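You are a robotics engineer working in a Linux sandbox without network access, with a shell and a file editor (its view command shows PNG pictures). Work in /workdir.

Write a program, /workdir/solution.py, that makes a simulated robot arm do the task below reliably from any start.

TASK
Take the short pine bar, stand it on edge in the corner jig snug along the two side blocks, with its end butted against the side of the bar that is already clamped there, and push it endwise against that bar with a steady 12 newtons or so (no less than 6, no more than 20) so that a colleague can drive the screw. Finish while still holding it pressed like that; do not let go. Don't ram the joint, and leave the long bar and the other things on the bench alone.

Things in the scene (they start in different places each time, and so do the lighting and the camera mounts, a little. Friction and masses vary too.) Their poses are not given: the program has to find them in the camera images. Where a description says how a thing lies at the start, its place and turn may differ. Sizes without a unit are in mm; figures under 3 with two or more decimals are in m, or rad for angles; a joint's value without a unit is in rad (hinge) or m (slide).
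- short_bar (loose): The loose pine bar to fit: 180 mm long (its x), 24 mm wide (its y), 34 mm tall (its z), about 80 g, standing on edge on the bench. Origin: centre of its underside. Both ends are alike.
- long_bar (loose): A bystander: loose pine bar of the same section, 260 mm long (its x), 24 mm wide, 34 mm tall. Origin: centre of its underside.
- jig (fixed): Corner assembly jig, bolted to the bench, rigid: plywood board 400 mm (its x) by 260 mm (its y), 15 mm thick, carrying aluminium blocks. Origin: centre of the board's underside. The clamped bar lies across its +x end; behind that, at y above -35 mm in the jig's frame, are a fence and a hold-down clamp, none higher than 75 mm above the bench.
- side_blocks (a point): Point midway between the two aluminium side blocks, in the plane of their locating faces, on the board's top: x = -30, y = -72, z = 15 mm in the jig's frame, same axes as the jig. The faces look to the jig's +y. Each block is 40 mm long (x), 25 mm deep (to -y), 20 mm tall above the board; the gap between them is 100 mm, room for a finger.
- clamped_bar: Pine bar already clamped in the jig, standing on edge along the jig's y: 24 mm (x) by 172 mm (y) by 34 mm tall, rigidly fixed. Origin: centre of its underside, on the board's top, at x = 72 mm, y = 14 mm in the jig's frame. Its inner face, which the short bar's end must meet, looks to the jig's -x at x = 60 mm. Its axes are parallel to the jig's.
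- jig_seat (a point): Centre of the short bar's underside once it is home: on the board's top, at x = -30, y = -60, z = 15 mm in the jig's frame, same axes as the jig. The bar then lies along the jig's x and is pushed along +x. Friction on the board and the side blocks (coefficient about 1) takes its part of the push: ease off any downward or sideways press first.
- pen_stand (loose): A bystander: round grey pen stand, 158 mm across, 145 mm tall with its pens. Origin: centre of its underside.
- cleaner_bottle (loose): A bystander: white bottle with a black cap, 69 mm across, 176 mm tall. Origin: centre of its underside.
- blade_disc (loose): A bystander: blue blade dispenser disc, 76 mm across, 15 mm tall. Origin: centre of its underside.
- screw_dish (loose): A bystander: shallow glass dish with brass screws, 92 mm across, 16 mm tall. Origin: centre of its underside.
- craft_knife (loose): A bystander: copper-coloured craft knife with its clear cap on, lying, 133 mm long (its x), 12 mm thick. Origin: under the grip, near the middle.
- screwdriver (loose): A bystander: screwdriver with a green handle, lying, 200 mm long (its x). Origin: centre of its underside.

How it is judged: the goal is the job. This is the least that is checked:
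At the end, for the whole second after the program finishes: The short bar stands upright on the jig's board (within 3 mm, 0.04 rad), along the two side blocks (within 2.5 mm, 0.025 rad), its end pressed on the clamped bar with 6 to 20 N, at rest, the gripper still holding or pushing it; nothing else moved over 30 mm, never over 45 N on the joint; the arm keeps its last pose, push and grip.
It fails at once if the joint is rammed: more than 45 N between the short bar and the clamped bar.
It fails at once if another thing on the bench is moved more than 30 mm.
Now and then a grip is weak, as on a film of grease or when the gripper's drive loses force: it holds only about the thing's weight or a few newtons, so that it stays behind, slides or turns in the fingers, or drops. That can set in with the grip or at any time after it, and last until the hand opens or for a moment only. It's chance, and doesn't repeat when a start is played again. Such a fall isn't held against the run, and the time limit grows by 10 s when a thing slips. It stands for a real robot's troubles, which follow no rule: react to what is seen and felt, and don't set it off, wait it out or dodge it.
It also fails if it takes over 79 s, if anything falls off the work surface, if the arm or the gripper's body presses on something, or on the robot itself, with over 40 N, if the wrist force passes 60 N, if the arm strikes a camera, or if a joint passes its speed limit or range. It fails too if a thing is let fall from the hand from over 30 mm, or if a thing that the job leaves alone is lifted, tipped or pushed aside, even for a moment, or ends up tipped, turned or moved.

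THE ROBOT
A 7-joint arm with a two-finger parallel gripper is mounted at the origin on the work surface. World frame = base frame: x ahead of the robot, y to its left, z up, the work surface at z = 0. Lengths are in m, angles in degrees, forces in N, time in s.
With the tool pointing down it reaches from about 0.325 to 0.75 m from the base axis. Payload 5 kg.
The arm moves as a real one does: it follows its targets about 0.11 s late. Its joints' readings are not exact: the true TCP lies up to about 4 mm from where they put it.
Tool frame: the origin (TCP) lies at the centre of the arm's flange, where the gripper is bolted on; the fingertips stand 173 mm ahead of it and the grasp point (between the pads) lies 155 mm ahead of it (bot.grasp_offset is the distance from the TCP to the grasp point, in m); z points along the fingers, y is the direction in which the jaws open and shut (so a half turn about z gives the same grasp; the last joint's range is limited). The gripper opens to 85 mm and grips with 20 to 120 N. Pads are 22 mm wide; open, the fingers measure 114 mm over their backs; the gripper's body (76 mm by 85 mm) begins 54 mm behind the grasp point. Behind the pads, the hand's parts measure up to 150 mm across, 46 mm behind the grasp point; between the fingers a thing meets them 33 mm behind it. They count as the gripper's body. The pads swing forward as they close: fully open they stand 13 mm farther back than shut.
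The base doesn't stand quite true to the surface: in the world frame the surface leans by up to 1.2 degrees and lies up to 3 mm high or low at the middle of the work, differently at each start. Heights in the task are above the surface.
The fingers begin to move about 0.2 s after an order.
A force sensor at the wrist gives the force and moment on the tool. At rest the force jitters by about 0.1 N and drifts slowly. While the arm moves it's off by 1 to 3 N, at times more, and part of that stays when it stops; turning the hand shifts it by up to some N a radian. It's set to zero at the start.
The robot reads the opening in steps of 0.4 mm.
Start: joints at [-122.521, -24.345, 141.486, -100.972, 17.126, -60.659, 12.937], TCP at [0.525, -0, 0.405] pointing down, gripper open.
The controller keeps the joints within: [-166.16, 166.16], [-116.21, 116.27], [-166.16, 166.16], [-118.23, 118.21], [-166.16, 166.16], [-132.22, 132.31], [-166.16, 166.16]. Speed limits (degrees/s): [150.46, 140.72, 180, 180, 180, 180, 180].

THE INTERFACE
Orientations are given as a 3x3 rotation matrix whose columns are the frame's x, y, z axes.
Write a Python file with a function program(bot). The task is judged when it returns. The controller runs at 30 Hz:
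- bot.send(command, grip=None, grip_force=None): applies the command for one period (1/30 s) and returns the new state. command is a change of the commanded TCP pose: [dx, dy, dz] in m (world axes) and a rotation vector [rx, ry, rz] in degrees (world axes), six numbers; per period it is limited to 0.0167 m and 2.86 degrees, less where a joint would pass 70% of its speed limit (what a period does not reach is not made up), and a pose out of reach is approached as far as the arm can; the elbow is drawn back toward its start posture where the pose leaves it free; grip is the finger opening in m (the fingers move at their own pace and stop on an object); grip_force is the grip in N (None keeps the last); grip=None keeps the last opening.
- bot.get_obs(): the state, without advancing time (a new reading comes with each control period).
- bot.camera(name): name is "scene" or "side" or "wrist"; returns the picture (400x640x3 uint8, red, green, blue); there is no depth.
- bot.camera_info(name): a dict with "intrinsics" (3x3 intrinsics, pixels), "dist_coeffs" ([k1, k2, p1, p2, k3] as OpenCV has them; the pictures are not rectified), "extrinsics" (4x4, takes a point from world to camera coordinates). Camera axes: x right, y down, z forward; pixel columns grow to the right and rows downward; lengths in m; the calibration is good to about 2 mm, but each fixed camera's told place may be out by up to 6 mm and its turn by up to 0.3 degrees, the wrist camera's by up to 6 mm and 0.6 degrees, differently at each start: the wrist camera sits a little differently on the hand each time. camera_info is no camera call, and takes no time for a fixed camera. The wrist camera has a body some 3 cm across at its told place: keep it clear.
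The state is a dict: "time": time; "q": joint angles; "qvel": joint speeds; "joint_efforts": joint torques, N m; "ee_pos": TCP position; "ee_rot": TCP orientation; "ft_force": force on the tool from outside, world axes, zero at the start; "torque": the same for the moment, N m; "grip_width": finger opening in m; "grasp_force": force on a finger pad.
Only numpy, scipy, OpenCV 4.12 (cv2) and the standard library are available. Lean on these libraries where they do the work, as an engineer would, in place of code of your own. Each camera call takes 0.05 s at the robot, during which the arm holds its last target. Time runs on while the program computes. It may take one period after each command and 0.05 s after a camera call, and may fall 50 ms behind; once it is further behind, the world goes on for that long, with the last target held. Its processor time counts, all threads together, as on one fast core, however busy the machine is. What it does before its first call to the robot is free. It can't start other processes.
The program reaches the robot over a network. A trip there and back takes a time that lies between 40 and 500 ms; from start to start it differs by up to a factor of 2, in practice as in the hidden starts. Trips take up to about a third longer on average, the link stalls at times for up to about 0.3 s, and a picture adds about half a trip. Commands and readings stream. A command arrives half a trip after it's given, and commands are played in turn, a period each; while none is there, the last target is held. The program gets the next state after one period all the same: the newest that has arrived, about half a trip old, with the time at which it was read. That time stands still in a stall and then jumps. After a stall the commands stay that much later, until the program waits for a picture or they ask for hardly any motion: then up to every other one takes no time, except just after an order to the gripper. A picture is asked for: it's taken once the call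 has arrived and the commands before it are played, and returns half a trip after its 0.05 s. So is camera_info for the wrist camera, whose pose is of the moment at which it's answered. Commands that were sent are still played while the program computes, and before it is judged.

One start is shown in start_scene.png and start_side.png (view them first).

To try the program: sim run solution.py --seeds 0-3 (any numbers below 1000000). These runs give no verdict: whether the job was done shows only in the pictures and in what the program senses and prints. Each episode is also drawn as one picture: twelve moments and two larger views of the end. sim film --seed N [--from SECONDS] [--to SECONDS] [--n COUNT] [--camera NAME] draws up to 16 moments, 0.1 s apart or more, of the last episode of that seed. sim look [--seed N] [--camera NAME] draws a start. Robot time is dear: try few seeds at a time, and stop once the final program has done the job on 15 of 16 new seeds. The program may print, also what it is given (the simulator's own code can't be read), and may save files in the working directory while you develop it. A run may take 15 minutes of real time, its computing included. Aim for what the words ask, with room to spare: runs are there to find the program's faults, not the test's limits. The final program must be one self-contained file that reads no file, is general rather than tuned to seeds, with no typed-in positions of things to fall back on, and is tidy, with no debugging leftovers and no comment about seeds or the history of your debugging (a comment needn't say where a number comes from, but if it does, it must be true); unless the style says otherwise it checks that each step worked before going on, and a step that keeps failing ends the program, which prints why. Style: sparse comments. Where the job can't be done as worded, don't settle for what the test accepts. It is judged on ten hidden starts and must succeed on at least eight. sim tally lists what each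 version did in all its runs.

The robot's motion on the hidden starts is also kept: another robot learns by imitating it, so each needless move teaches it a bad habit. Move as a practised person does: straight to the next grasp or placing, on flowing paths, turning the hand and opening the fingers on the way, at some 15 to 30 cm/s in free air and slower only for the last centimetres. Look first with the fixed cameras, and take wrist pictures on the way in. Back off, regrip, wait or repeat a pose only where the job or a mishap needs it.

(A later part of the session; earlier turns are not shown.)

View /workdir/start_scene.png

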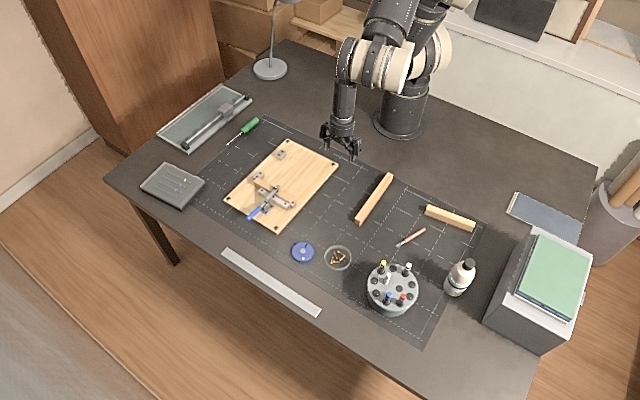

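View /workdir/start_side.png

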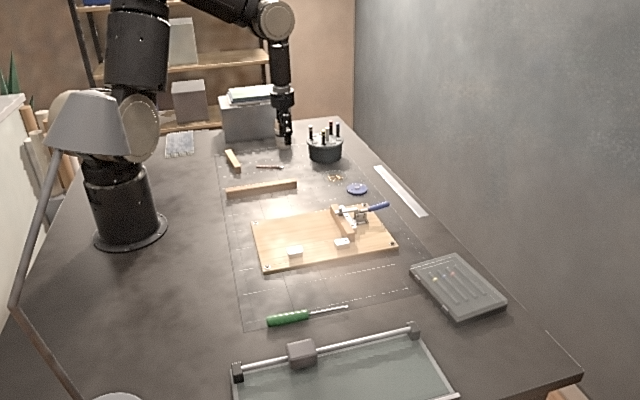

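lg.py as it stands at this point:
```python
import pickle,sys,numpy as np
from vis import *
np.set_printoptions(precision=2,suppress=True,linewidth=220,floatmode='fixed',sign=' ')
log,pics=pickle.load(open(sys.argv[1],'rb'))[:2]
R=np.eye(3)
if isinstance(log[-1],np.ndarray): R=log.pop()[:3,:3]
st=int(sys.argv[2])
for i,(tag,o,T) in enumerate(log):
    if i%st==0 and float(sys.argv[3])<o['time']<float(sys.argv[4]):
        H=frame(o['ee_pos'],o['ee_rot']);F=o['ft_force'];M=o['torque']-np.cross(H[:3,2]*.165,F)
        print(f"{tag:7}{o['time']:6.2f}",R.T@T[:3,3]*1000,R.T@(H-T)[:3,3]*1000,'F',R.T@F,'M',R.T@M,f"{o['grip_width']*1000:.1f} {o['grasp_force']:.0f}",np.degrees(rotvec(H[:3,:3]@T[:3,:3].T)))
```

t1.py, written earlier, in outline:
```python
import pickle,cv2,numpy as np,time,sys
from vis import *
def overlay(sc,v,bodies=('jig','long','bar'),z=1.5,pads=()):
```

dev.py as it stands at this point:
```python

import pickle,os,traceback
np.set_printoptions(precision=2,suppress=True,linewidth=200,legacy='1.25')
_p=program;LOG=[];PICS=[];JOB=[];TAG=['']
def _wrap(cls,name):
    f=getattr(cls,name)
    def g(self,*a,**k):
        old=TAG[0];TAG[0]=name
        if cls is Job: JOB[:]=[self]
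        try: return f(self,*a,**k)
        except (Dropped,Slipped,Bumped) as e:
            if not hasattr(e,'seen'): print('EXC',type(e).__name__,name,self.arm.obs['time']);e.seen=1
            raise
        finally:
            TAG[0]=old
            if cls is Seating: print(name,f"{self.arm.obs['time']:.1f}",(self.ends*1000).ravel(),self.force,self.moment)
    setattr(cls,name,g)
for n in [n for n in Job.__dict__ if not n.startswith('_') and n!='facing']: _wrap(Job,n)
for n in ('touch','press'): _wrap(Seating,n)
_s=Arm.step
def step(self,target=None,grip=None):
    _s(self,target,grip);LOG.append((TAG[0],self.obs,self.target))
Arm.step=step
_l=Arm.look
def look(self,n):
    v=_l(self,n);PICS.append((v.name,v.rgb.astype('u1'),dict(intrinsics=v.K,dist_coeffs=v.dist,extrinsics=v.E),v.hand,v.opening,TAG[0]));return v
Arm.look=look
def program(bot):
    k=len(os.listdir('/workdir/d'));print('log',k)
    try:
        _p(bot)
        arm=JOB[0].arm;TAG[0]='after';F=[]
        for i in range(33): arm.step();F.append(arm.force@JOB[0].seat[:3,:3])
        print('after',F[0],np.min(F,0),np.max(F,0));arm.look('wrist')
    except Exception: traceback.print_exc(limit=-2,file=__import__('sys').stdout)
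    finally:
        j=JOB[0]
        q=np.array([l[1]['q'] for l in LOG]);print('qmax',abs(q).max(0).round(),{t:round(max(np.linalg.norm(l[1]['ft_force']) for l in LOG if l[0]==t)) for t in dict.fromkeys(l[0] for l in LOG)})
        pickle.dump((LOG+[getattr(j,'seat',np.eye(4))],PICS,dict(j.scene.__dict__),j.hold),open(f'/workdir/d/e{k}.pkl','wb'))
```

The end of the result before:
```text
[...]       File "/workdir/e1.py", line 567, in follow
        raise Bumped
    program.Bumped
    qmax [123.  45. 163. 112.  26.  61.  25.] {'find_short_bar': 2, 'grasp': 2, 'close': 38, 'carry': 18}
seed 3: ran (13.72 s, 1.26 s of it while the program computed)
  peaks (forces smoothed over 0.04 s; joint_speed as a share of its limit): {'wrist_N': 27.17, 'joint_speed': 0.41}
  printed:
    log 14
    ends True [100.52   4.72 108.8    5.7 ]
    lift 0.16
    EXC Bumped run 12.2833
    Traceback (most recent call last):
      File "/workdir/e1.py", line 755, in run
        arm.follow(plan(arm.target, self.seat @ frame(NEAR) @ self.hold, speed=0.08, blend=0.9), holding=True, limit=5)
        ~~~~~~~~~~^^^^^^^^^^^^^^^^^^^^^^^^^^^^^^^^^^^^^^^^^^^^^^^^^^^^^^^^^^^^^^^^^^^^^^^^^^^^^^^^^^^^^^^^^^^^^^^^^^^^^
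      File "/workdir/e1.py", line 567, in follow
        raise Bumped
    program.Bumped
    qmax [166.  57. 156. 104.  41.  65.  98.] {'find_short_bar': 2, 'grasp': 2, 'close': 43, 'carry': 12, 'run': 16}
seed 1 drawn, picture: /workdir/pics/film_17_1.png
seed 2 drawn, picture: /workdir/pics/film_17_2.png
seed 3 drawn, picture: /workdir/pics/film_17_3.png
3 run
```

```bash
cd /workdir; sed -i "s/k=len(os.listdir('\/workdir\/d'));/k=int.from_bytes(os.urandom(2),'big');/" dev.py; python3 lg.py d/e14.pkl 1 3.9 5.8;python3 lg.py d/e14.pkl 3 10.3 15
```

```text
grasp    3.94 [ 579.30  156.27  271.12] [ 0.23  0.15  1.73] F [-0.10 -1.19 -0.14] M [ 0.17 -0.02 -0.00] 38.1 0 [ 0.26 -0.08 -0.02]
grasp    3.98 [ 579.68  156.33  270.83] [-0.21 -0.03  1.80] F [-0.03 -1.39 -0.16] M [ 0.20  0.00  0.00] 38.1 0 [ 0.22 -0.06 -0.03]
grasp    4.03 [ 580.16  156.40  270.28] [-0.75 -0.25  1.97] F [ 0.15 -1.39 -0.29] M [ 0.21  0.03 -0.00] 38.1 0 [ 0.16 -0.03 -0.03]
grasp    4.05 [ 580.67  156.47  269.43] [-1.31 -0.41  2.57] F [-0.24 -1.28 -0.16] M [ 0.19 -0.03 -0.00] 38.1 0 [ 0.11 -0.01 -0.03]
grasp    4.09 [ 581.19  156.54  268.22] [-1.79 -0.65  3.39] F [-0.21 -1.15  0.19] M [ 0.17 -0.02 -0.01] 38.1 0 [ 0.02  0.01 -0.05]
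grasp    4.12 [ 581.67  156.60  266.64] [-2.20 -0.80  4.76] F [ 0.03 -1.47  0.05] M [ 0.22  0.01 -0.01] 38.1 0 [-0.06  0.01 -0.06]
grasp    4.14 [ 582.10  156.65  264.65] [-2.55 -0.92  6.46] F [ 0.22 -1.53 -0.11] M [ 0.22  0.04  0.00] 38.1 0 [-0.13  0.01 -0.06]
grasp    4.17 [ 582.46  156.68  262.25] [-2.84 -0.93  8.46] F [ 0.06 -1.45 -0.04] M [ 0.20  0.02  0.00] 38.1 0 [-0.18  0.02 -0.05]
grasp    4.22 [ 582.73  156.70  259.44] [-2.72 -0.33  9.96] F [ 0.14 -1.31  0.07] M [ 0.19  0.04 -0.00] 38.1 0 [-0.19  0.05  0.02]
grasp    4.25 [ 582.93  156.70  256.22] [-2.62  0.03 12.46] F [-0.04 -1.24 -0.05] M [ 0.19  0.01  0.00] 38.1 0 [-0.15  0.06  0.05]
grasp    4.28 [ 583.05  156.69  252.59] [-2.24  0.45 14.97] F [ 0.00 -1.07  0.14] M [ 0.17  0.01 -0.00] 38.1 0 [-0.08  0.05  0.08]
grasp    4.33 [ 583.11  156.66  248.59] [-1.59  0.73 17.25] F [-0.07 -1.39 -0.17] M [ 0.22  0.00 -0.00] 38.1 0 [ 0.02  0.01  0.08]
grasp    4.36 [ 583.12  156.62  244.21] [-1.05  0.73 19.84] F [ 0.12 -1.92  0.27] M [ 0.31  0.03  0.00] 38.1 0 [ 0.08 -0.02  0.07]
grasp    4.39 [ 583.09  156.57  239.50] [-0.52  0.62 22.34] F [-0.34 -1.53  0.36] M [ 0.23 -0.05 -0.00] 38.1 0 [ 0.13 -0.05  0.04]
grasp    4.42 [ 583.04  156.52  234.48] [-0.00  0.51 24.69] F [ 0.11 -1.11  0.34] M [ 0.16  0.02 -0.00] 38.1 0 [ 0.16 -0.09  0.01]
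grasp    4.46 [ 582.98  156.46  229.28] [  0.46   0.47  26.89] F [-0.31 -1.32  0.53] M [ 0.20 -0.05 -0.01] 38.1 0 [ 0.18 -0.11 -0.00]
grasp    4.47 [ 582.93  156.40  224.00] [  0.67   0.49  30.51] F [ 0.19 -0.78  0.70] M [ 0.11  0.04 -0.00] 38.1 0 [ 0.19 -0.11 -0.01]
grasp    4.52 [ 582.87  156.35  218.76] [  0.97   0.42  31.07] F [-0.07 -0.82  0.01] M [ 0.12 -0.01 -0.00] 38.1 0 [ 0.17 -0.12 -0.01]
grasp    4.55 [ 582.81  156.29  213.63] [  1.08   0.32  31.88] F [ 0.27 -0.64  0.51] M [ 0.08  0.04  0.00] 38.1 0 [ 0.12 -0.13 -0.00]
grasp    4.58 [ 582.76  156.24  208.69] [  1.08   0.21  32.06] F [ 0.33 -1.25  0.74] M [ 0.17  0.05  0.00] 38.1 0 [ 0.07 -0.12  0.02]
grasp    4.61 [ 582.71  156.19  203.99] [  1.01   0.18  32.90] F [ 0.40 -1.13  0.29] M [ 0.16  0.06 -0.00] 38.1 0 [ 0.02 -0.11  0.04]
grasp    4.64 [ 582.66  156.14  199.59] [  0.82   0.20  31.89] F [-0.55 -0.70  0.04] M [ 0.10 -0.08  0.00] 38.1 0 [-0.01 -0.07  0.05]
grasp    4.67 [ 582.62  156.09  195.51] [  0.61   0.24  30.37] F [ 0.03 -1.14 -0.02] M [ 0.17  0.02 -0.00] 38.1 0 [-0.04 -0.03  0.04]
grasp    4.72 [ 582.58  156.05  191.79] [  0.38   0.21  27.11] F [ 0.15 -0.62 -0.43] M [ 0.09  0.03 -0.01] 38.1 0 [-0.09  0.02  0.04]
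grasp    4.76 [ 582.54  156.02  188.44] [  0.19   0.04  23.61] F [-0.18 -0.85 -0.81] M [ 0.13 -0.01 -0.00] 38.1 0 [-0.13  0.07  0.04]
grasp    4.78 [ 582.51  155.98  185.45] [ 0.13 -0.00 23.94] F [-0.28 -1.32 -0.87] M [ 0.20 -0.04 -0.00] 38.1 0 [-0.15  0.08  0.04]
grasp    4.81 [ 582.48  155.96  182.84] [ 0.02 -0.22 21.47] F [-0.01 -0.84 -0.92] M [ 0.12  0.00 -0.01] 38.1 0 [-0.18  0.11  0.03]
grasp    4.84 [ 582.46  155.93  180.57] [-0.07 -0.43 18.98] F [-0.04 -0.89 -1.35] M [ 0.13 -0.01 -0.00] 38.1 0 [-0.21  0.14  0.02]
grasp    4.88 [ 582.44  155.91  178.65] [-0.15 -0.64 16.56] F [ 0.23 -0.58 -1.11] M [ 0.07  0.04  0.00] 38.1 0 [-0.23  0.15  0.03]
grasp    4.92 [ 582.42  155.89  177.03] [-0.19 -0.86 13.37] F [-0.03 -1.29 -1.07] M [ 0.18 -0.00 -0.00] 38.1 0 [-0.24  0.16 -0.00]
grasp    4.95 [ 582.41  155.88  175.70] [-0.23 -0.94 11.34] F [-0.74 -1.17 -0.65] M [ 0.17 -0.12 -0.00] 38.1 0 [-0.23  0.16 -0.03]
grasp    4.99 [ 582.40  155.87  174.63] [-0.32 -0.92  8.84] F [-0.40 -1.41 -0.82] M [ 0.20 -0.06 -0.00] 38.1 0 [-0.19  0.16 -0.07]
grasp    5.02 [ 582.39  155.86  173.77] [-0.36 -0.85  7.88] F [ 0.38 -1.33 -0.82] M [ 0.20  0.07  0.00] 38.1 0 [-0.15  0.15 -0.09]
grasp    5.04 [ 582.38  155.85  173.11] [-0.38 -0.80  6.96] F [ 0.30 -1.27 -0.76] M [ 0.19  0.05 -0.00] 38.1 0 [-0.13  0.14 -0.10]
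grasp    5.08 [ 582.37  155.84  172.62] [-0.36 -0.72  5.72] F [ 0.86 -1.84 -0.41] M [ 0.28  0.14  0.00] 38.1 0 [-0.11  0.12 -0.09]
grasp    5.12 [ 582.37  155.84  172.26] [-0.29 -0.63  4.39] F [ 0.43 -1.61 -0.32] M [ 0.24  0.08  0.00] 38.1 0 [-0.08  0.09 -0.07]
grasp    5.15 [ 582.37  155.84  172.00] [-0.23 -0.52  3.62] F [ 0.14 -1.35 -0.49] M [ 0.20  0.03  0.00] 38.1 0 [-0.05  0.07 -0.06]
grasp    5.18 [ 582.37  155.84  171.83] [-0.17 -0.38  3.00] F [ 0.02 -1.33 -0.65] M [ 0.20  0.01  0.00] 38.1 0 [-0.02  0.04 -0.06]
grasp    5.22 [ 582.36  155.83  171.73] [-0.09 -0.22  2.36] F [-0.04 -1.47 -0.46] M [ 0.24  0.00 -0.00] 38.1 0 [ 0.01  0.01 -0.04]
grasp    5.24 [ 582.36  155.83  171.67] [-0.06 -0.16  2.18] F [ 0.26 -1.22 -0.12] M [ 0.19  0.04  0.00] 38.1 0 [ 0.02  0.00 -0.04]
grasp    5.28 [ 582.36  155.83  171.64] [-0.03 -0.07  1.76] F [ 0.10 -1.05 -0.46] M [ 0.16  0.03  0.00] 38.1 0 [ 0.03 -0.01 -0.03]
grasp    5.32 [ 582.36  155.83  171.63] [ 0.01  0.02  1.29] F [ 0.11 -1.44 -0.00] M [ 0.22  0.02 -0.00] 38.1 0 [ 0.03 -0.02 -0.02]
grasp    5.36 [ 582.36  155.83  171.62] [ 0.01  0.09  0.89] F [ 0.17 -1.28 -0.23] M [ 0.19  0.04  0.00] 38.1 0 [ 0.03 -0.02 -0.01]
grasp    5.39 [ 582.36  155.83  171.62] [ 0.02  0.09  0.65] F [-0.01 -1.34 -0.23] M [ 0.20  0.00  0.00] 38.1 0 [ 0.02 -0.02 -0.01]
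grasp    5.42 [ 582.36  155.83  171.62] [ 0.03  0.15  0.48] F [-0.03 -1.21 -0.25] M [ 0.17 -0.00  0.00] 38.1 0 [ 0.01 -0.02  0.00]
close    5.45 [ 582.36  155.83  171.62] [ 0.06  0.18  0.38] F [ 0.24 -1.32 -0.03] M [ 0.20  0.04  0.00] 38.1 0 [ 0.01 -0.02  0.00]
close    5.49 [ 582.36  155.83  171.62] [ 0.10  0.22  0.31] F [ 0.20 -1.40 -0.40] M [ 0.21  0.04  0.00] 38.1 0 [ 0.01 -0.02  0.01]
close    5.53 [ 582.36  155.83  171.62] [ 0.14  0.26  0.30] F [ 0.34 -1.40 -0.21] M [ 0.21  0.07  0.00] 38.1 0 [ 0.02 -0.03  0.01]
close    5.53 [ 582.36  155.83  171.62] [ 0.16  0.28  0.31] F [ 0.26 -1.19 -0.29] M [ 0.18  0.05  0.00] 38.1 0 [ 0.02 -0.03  0.02]
close    5.57 [ 582.36  155.83  171.62] [ 0.21  0.33  0.34] F [ 0.21 -1.28 -0.16] M [ 0.18  0.04 -0.00] 38.1 0 [ 0.03 -0.03  0.02]
close    5.62 [ 582.36  155.83  171.62] [ 0.29  0.38  0.40] F [ 0.30 -1.35 -0.38] M [ 0.20  0.05  0.00] 38.1 0 [ 0.04 -0.04  0.02]
close    5.66 [ 582.36  155.83  171.62] [ 0.33  0.41  0.43] F [ 0.23 -1.36 -0.25] M [ 0.21  0.03  0.00] 38.1 0 [ 0.05 -0.05  0.02]
close    5.68 [ 582.36  155.83  171.62] [ 0.32  0.39  0.45] F [ 0.23 -1.32 -0.21] M [ 0.20  0.05  0.00] 38.1 0 [ 0.05 -0.05  0.02]
close    5.72 [ 582.36  155.83  171.62] [ 0.29  0.32  0.42] F [ 0.42 -1.64  0.03] M [ 0.25  0.07  0.01] 38.1 0 [ 0.04 -0.04  0.01]
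close    5.75 [ 582.36  155.83  171.62] [ 0.26  0.26  0.39] F [ 0.44 -1.25 -0.17] M [ 0.18  0.07  0.01] 35.4 0 [ 0.04 -0.04  0.01]
close    5.79 [ 582.36  155.83  171.62] [ 0.20  0.18  0.34] F [ 0.27 -1.29 -0.26] M [ 0.19  0.04  0.00] 29.8 0 [ 0.03 -0.03  0.00]
carry   10.39 [ 450.09 -306.64  236.01] [-0.64  0.02  0.89] F [-0.30  0.15 -1.72] M [-0.03 -0.04  0.00] 22.6 78 [-0.03  0.23  0.03]
run     10.78 [ 450.20 -306.69  235.58] [ 0.02  0.12  1.62] F [-0.35  0.02 -1.30] M [-0.00 -0.04 -0.00] 22.6 78 [ 0.04 -0.15 -0.00]
run     10.88 [ 450.59 -306.87  233.94] [-0.40  0.25  2.64] F [-0.19 -0.10 -1.12] M [ 0.01 -0.02  0.00] 22.6 78 [ 0.02 -0.08  0.01]
run     10.98 [ 451.35 -307.21  230.75] [-0.95  0.55  4.97] F [-0.10 -0.09 -1.03] M [ 0.01 -0.00 -0.00] 22.6 78 [ 0.01 -0.07  0.02]
run     11.07 [ 452.48 -307.72  226.05] [-1.65  0.86  8.27] F [-0.19  0.04 -1.33] M [-0.01 -0.02 -0.00] 22.6 78 [-0.01 -0.08  0.02]
run     11.18 [ 453.90 -308.37  220.11] [-2.25  1.22 11.40] F [-0.18  0.13 -1.13] M [-0.03 -0.02  0.00] 22.6 78 [-0.01 -0.12  0.03]
run     11.28 [ 455.53 -309.11  213.27] [-3.07  1.28 13.37] F [-0.32 -0.33 -1.56] M [ 0.03 -0.05 -0.00] 22.6 78 [-0.06 -0.02 -0.00]
run     11.36 [ 457.19 -309.86  206.34] [-4.16  1.76 16.53] F [-0.50  0.16 -0.78] M [-0.03 -0.06  0.00] 22.6 78 [-0.07  0.04  0.05]
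run     11.47 [ 458.61 -310.51  200.40] [-3.66  1.75 16.16] F [-0.53  0.02 -1.23] M [-0.01 -0.08 -0.00] 22.6 78 [-0.05 -0.04  0.03]
run     11.58 [ 459.67 -310.99  195.96] [-2.98  1.17 12.15] F [-0.36  0.12 -0.78] M [-0.03 -0.06  0.00] 22.6 78 [-0.07  0.02  0.01]
run     11.68 [ 460.38 -311.31  193.02] [-2.67  0.70  7.86] F [-0.13 -0.11 -1.53] M [ 0.01 -0.02  0.00] 22.6 78 [-0.09  0.17 -0.01]
run     11.78 [ 460.78 -311.49  191.33] [-2.22  0.40  4.51] F [-0.33 -0.34 -1.47] M [ 0.04 -0.05 -0.01] 22.6 78 [-0.10  0.25 -0.00]
run     11.88 [ 460.97 -311.58  190.53] [-1.42  0.17  2.22] F [ 0.07 -0.05 -1.39] M [ 0.00  0.02 -0.00] 22.6 78 [-0.07  0.20 -0.00]
run     11.98 [ 460.85 -311.55  193.51] [-1.18 -0.14 -2.13] F [-12.24   0.57   0.91] M [-0.02  0.20  0.10] 22.6 79 [-0.02  0.14 -0.01]
run     12.07 [ 460.27 -311.38  204.93] [ -0.67  -0.51 -14.04] F [-15.38   0.58   1.33] M [ 0.06  0.22  0.15] 22.6 79 [ 0.05  0.01 -0.03]
run     12.18 [ 459.95 -311.29  211.34] [ -0.42  -0.94 -19.71] F [-2.72 -0.11 -2.34] M [ 0.03  0.06  0.04] 22.6 78 [ 0.07 -0.04 -0.09]
run     12.28 [ 459.91 -311.28  212.17] [ -0.65  -1.62 -12.98] F [-0.71  0.04 -1.29] M [-0.02 -0.09 -0.00] 22.6 78 [ 0.00  0.11 -0.18]
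```

```bash
cd /workdir; python3 lg.py d/e14.pkl 1 5.78 6.5; python3 lg.py d/e13.pkl 1 4.55 5.3|cut -c1-150; cat > ov.py <<'E'
import sys
from t1 import *
log,pics,sd,hold=pickle.load(open(sys.argv[1],'rb'))
V=[View(*p[:5]) for p in pics]
def show(): print(*[f"{n} {sc.x[sc.at[n]]*1000}" for n in ['bench','wrist','jig','bar','arm']])
sc=survey(V[:3]);show()
out=[overlay(sc,V[2])]
v=V[3];sc.fit([([v],r) for r in (20,8,3,3)],['bar','long']);show();out.append(overlay(sc,v))
sc.place_bar(inv(hold),True)
v=V[4];out.append(overlay(sc,v));sc.fit([([v],r) for r in (8,8,3,3)],['jig']);show();out.append(overlay(sc,v))
cv2.imwrite('pics/a.png',np.vstack([np.hstack(out[:2]),np.hstack(out[2:])]))
E
python3 ov.py d/e14.pkl
```

View /workdir/pics/a.png

```text
close    5.79 [ 582.36  155.83  171.62] [ 0.20  0.18  0.34] F [ 0.27 -1.29 -0.26] M [ 0.19  0.04  0.00] 29.8 0 [ 0.03 -0.03  0.00]
close    5.82 [ 582.36  155.83  171.62] [ 0.18  0.14  0.30] F [ 0.57 -1.40 -0.15] M [ 0.21  0.09  0.01] 26.0 0 [ 0.03 -0.02  0.00]
close    5.86 [ 582.36  155.83  171.62] [ 0.27  0.11  0.46] F [-3.72  6.59 42.54] M [ 0.41  0.04  0.07] 22.6 78 [ 0.02 -0.03  0.02]
carry    5.89 [ 582.36  155.83  171.81] [ 0.32  0.04  0.37] F [-0.44 -0.55  5.02] M [ 0.23  0.02  0.03] 22.6 78 [ 0.02 -0.04  0.00]
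carry    5.92 [ 582.37  155.84  172.35] [ 0.34  0.08 -0.13] F [-0.02 -1.07 -1.21] M [ 0.17  0.00  0.00] 22.6 78 [ 0.03 -0.05 -0.01]
carry    5.96 [ 582.38  155.85  173.32] [ 0.32  0.10 -1.14] F [ 0.52 -2.45  7.26] M [ 0.17  0.03 -0.02] 22.6 79 [ 0.03 -0.06 -0.00]
carry    5.99 [ 582.40  155.87  174.83] [ 0.31  0.09 -2.66] F [-0.84 -0.84 12.31] M [ 0.19  0.02 -0.03] 22.6 80 [ 0.03 -0.05  0.01]
carry    6.02 [ 582.42  155.89  176.89] [ 0.29  0.06 -4.73] F [-0.18 -0.67  9.74] M [ 0.19  0.02 -0.02] 22.6 80 [ 0.03 -0.05  0.00]
carry    6.05 [ 582.45  155.92  179.54] [ 0.28  0.03 -7.34] F [ 0.90 -0.86  2.21] M [ 0.20  0.02 -0.01] 22.6 79 [ 0.03 -0.05  0.00]
carry    6.08 [ 582.48  155.95  182.77] [  0.19  -0.06 -10.55] F [ 0.14 -1.42 -1.42] M [ 0.21  0.03  0.00] 22.6 78 [ 0.02 -0.04 -0.00]
carry    6.12 [ 582.52  156.00  186.56] [  0.07  -0.23 -14.01] F [ 0.16 -1.28 -1.78] M [ 0.20  0.02  0.00] 22.6 78 [-0.01 -0.03 -0.01]
carry    6.15 [ 582.57  156.04  190.86] [  0.00  -0.42 -17.89] F [ 0.29 -1.10 -1.65] M [ 0.17  0.02 -0.00] 22.6 78 [-0.03 -0.03 -0.02]
carry    6.18 [ 582.62  156.10  195.64] [ -0.26  -0.72 -21.78] F [ 0.50 -1.43 -1.66] M [ 0.22  0.08  0.01] 22.6 78 [-0.07  0.03 -0.03]
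carry    6.22 [ 582.68  156.15  200.84] [ -0.62  -1.12 -25.06] F [-0.60 -1.31 -2.19] M [ 0.19 -0.08 -0.00] 22.6 78 [-0.12  0.13 -0.05]
carry    6.23 [ 582.74  156.21  206.40] [ -0.73  -1.25 -30.11] F [-0.72 -1.39 -1.81] M [ 0.20 -0.10 -0.00] 22.6 78 [-0.13  0.15 -0.05]
carry    6.27 [ 582.80  156.28  212.25] [ -0.87  -1.61 -33.41] F [-0.25 -0.76 -2.26] M [ 0.10 -0.03 -0.00] 22.6 78 [-0.16  0.20 -0.07]
carry    6.32 [ 582.87  156.34  218.35] [ -0.81  -1.95 -34.21] F [-0.40 -1.09 -2.45] M [ 0.15 -0.06 -0.00] 22.6 78 [-0.20  0.20 -0.10]
carry    6.36 [ 582.93  156.41  224.63] [ -0.65  -2.02 -34.80] F [ 0.21 -0.82 -2.43] M [ 0.09  0.04  0.00] 22.6 78 [-0.19  0.17 -0.11]
carry    6.38 [ 583.00  156.48  231.05] [ -0.54  -1.97 -37.30] F [ 0.36 -1.21 -2.14] M [ 0.16  0.06  0.00] 22.6 78 [-0.18  0.14 -0.11]
carry    6.42 [ 583.07  156.55  237.56] [ -0.35  -1.67 -36.63] F [ 0.41 -1.67 -2.22] M [ 0.24  0.07 -0.00] 22.6 78 [-0.12  0.08 -0.09]
carry    6.46 [ 583.14  156.62  244.12] [ -0.25  -1.33 -37.02] F [ 0.61 -1.59 -1.52] M [ 0.25  0.09  0.00] 22.6 78 [-0.07  0.03 -0.08]
carry    6.49 [ 583.21  156.70  250.71] [ -0.23  -1.00 -37.16] F [ 0.06 -1.40 -1.45] M [ 0.21  0.01 -0.01] 22.6 78 [-0.01 -0.00 -0.06]
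close    4.57 [ 386.73  327.97  192.82] [-0.03  0.55  1.74] F [ 2.49  0.54 -0.51] M [-0.10  0.31  0.02] 46.0 0 [ 0.20 -0.05 -0.02]
close    4.60 [ 386.73  327.97  192.82] [-0.23 -0.28 -0.19] F [ 2.66 -0.21 -0.78] M [ 0.02  0.34  0.03] 46.0 0 [-0.03  0.06 -0.01]
close    4.61 [ 386.73  327.97  192.82] [-0.27 -0.47 -0.59] F [ 3.00 -0.22 -0.39] M [ 0.03  0.41  0.03] 46.0 0 [-0.08  0.09 -0.00]
close    4.63 [ 386.73  327.97  192.82] [-0.31 -0.95 -1.53] F [ 3.22 -0.22 -0.37] M [ 0.01  0.44  0.03] 46.0 0 [-0.19  0.15 -0.01]
close    4.68 [ 386.73  327.97  192.82] [-0.21 -1.48 -2.38] F [ 3.13 -0.42 -0.84] M [ 0.05  0.41  0.03] 44.5 0 [-0.30  0.18 -0.03]
close    4.74 [ 386.73  327.97  192.82] [ 0.09 -1.41 -1.98] F [ 3.15 -0.14 -0.04] M [ 0.01  0.41  0.02] 36.6 0 [-0.26  0.13 -0.05]
close    4.77 [ 386.73  327.97  192.82] [ 0.21 -1.22 -1.57] F [ 3.14 -0.63  0.12] M [ 0.10  0.41  0.03] 32.8 0 [-0.21  0.09 -0.06]
close    4.80 [ 386.73  327.97  192.82] [ 0.32 -0.87 -0.94] F [ 3.13 -0.63  0.27] M [ 0.10  0.41  0.02] 27.9 0 [-0.12  0.04 -0.06]
close    4.83 [ 386.73  327.97  192.82] [ 0.34 -0.59 -0.44] F [-0.90  0.11  2.70] M [ 0.06  0.47  0.04] 24.1 3 [-0.05  0.01 -0.06]
close    4.86 [ 386.73  327.97  192.82] [ 0.39 -0.22  0.17] F [ 3.13 -0.08 -0.22] M [ 0.01  0.41  0.03] 22.6 79 [ 0.04 -0.04 -0.05]
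close    4.91 [ 386.73  327.97  192.82] [ 0.35  0.27  0.87] F [ 3.16 -0.03 -1.10] M [ 0.01  0.41  0.03] 22.6 79 [ 0.15 -0.09 -0.04]
close    4.92 [ 386.73  327.97  192.82] [ 0.34  0.38  1.02] F [ 2.99  0.08 -0.56] M [ 0.00  0.39  0.03] 22.6 79 [ 0.18 -0.10 -0.03]
close    4.96 [ 386.73  327.97  192.82] [ 0.29  0.57  1.19] F [ 2.66  0.05 -0.61] M [-0.00  0.34  0.03] 22.6 79 [ 0.21 -0.12 -0.02]
close    5.00 [ 386.73  327.97  192.82] [ 0.26  0.67  1.25] F [ 2.87  0.05 -0.82] M [ 0.00  0.37  0.03] 22.6 79 [ 0.22 -0.13 -0.01]
close    5.03 [ 386.73  327.97  192.82] [ 0.21  0.67  1.21] F [ 2.71  0.01 -0.89] M [ 0.01  0.35  0.03] 22.6 79 [ 0.21 -0.12 -0.01]
close    5.08 [ 386.73  327.97  192.82] [ 0.14  0.58  1.06] F [ 2.68  0.11 -0.93] M [-0.02  0.35  0.03] 22.6 79 [ 0.18 -0.10 -0.00]
close    5.11 [ 386.73  327.97  192.82] [ 0.12  0.47  0.89] F [ 2.53  0.03 -1.09] M [-0.01  0.32  0.03] 22.6 79 [ 0.15 -0.08 -0.00]
close    5.14 [ 386.73  327.97  192.82] [ 0.10  0.36  0.69] F [ 2.75  0.17 -0.98] M [-0.03  0.36  0.03] 22.6 79 [ 0.12 -0.07 -0.00]
close    5.17 [ 386.73  327.97  192.82] [ 0.09  0.24  0.49] F [ 2.82  0.13 -0.83] M [-0.02  0.37  0.03] 22.6 79 [ 0.09 -0.05 -0.00]
close    5.21 [ 386.73  327.97  192.82] [ 0.08  0.15  0.30] F [ 3.04  0.03 -0.89] M [-0.00  0.39  0.03] 22.6 79 [ 0.06 -0.04 -0.00]
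close    5.22 [ 386.73  327.97  192.82] [ 0.07  0.09  0.21] F [ 3.16  0.01 -0.90] M [-0.01  0.42  0.03] 22.6 79 [ 0.04 -0.03 -0.00]
close    5.26 [ 386.73  327.97  192.82] [ 0.06  0.02  0.07] F [ 2.99 -0.41 -0.75] M [ 0.06  0.39  0.03] 22.6 79 [ 0.02 -0.02 -0.00]
bench [-4.9  7.4 -9.3] wrist [-1.   1.  -2.1 -0.5 -1.5 -2.2] jig [ 502.  -231.4   56.9] bar [ 2.2 11.  -0.  -0.  -0.  16.5] arm [ 0.3  0.  -0.4 -0.2  0.1  0.2]
bench [ -4.8   8.4 -10.1] wrist [-1.3  0.7 -1.9 -3.1 -0.3 -3.4] jig [ 503.9 -231.    54.5] bar [ 1.9  8.7  0.  -0.  -0.  16.1] arm [-0.2  1.1  0.1 -0.4 -0.1  0.1]
bench [ -4.8  10.4 -10.2] wrist [-1.5  0.8 -2.  -2.   0.9 -4.2] jig [ 503.9 -229.7   52.7] bar [0. 0. 0. 0. 0. 0.] arm [-0.   1.1 -0.2 -1.  -0.1  0. ]
```

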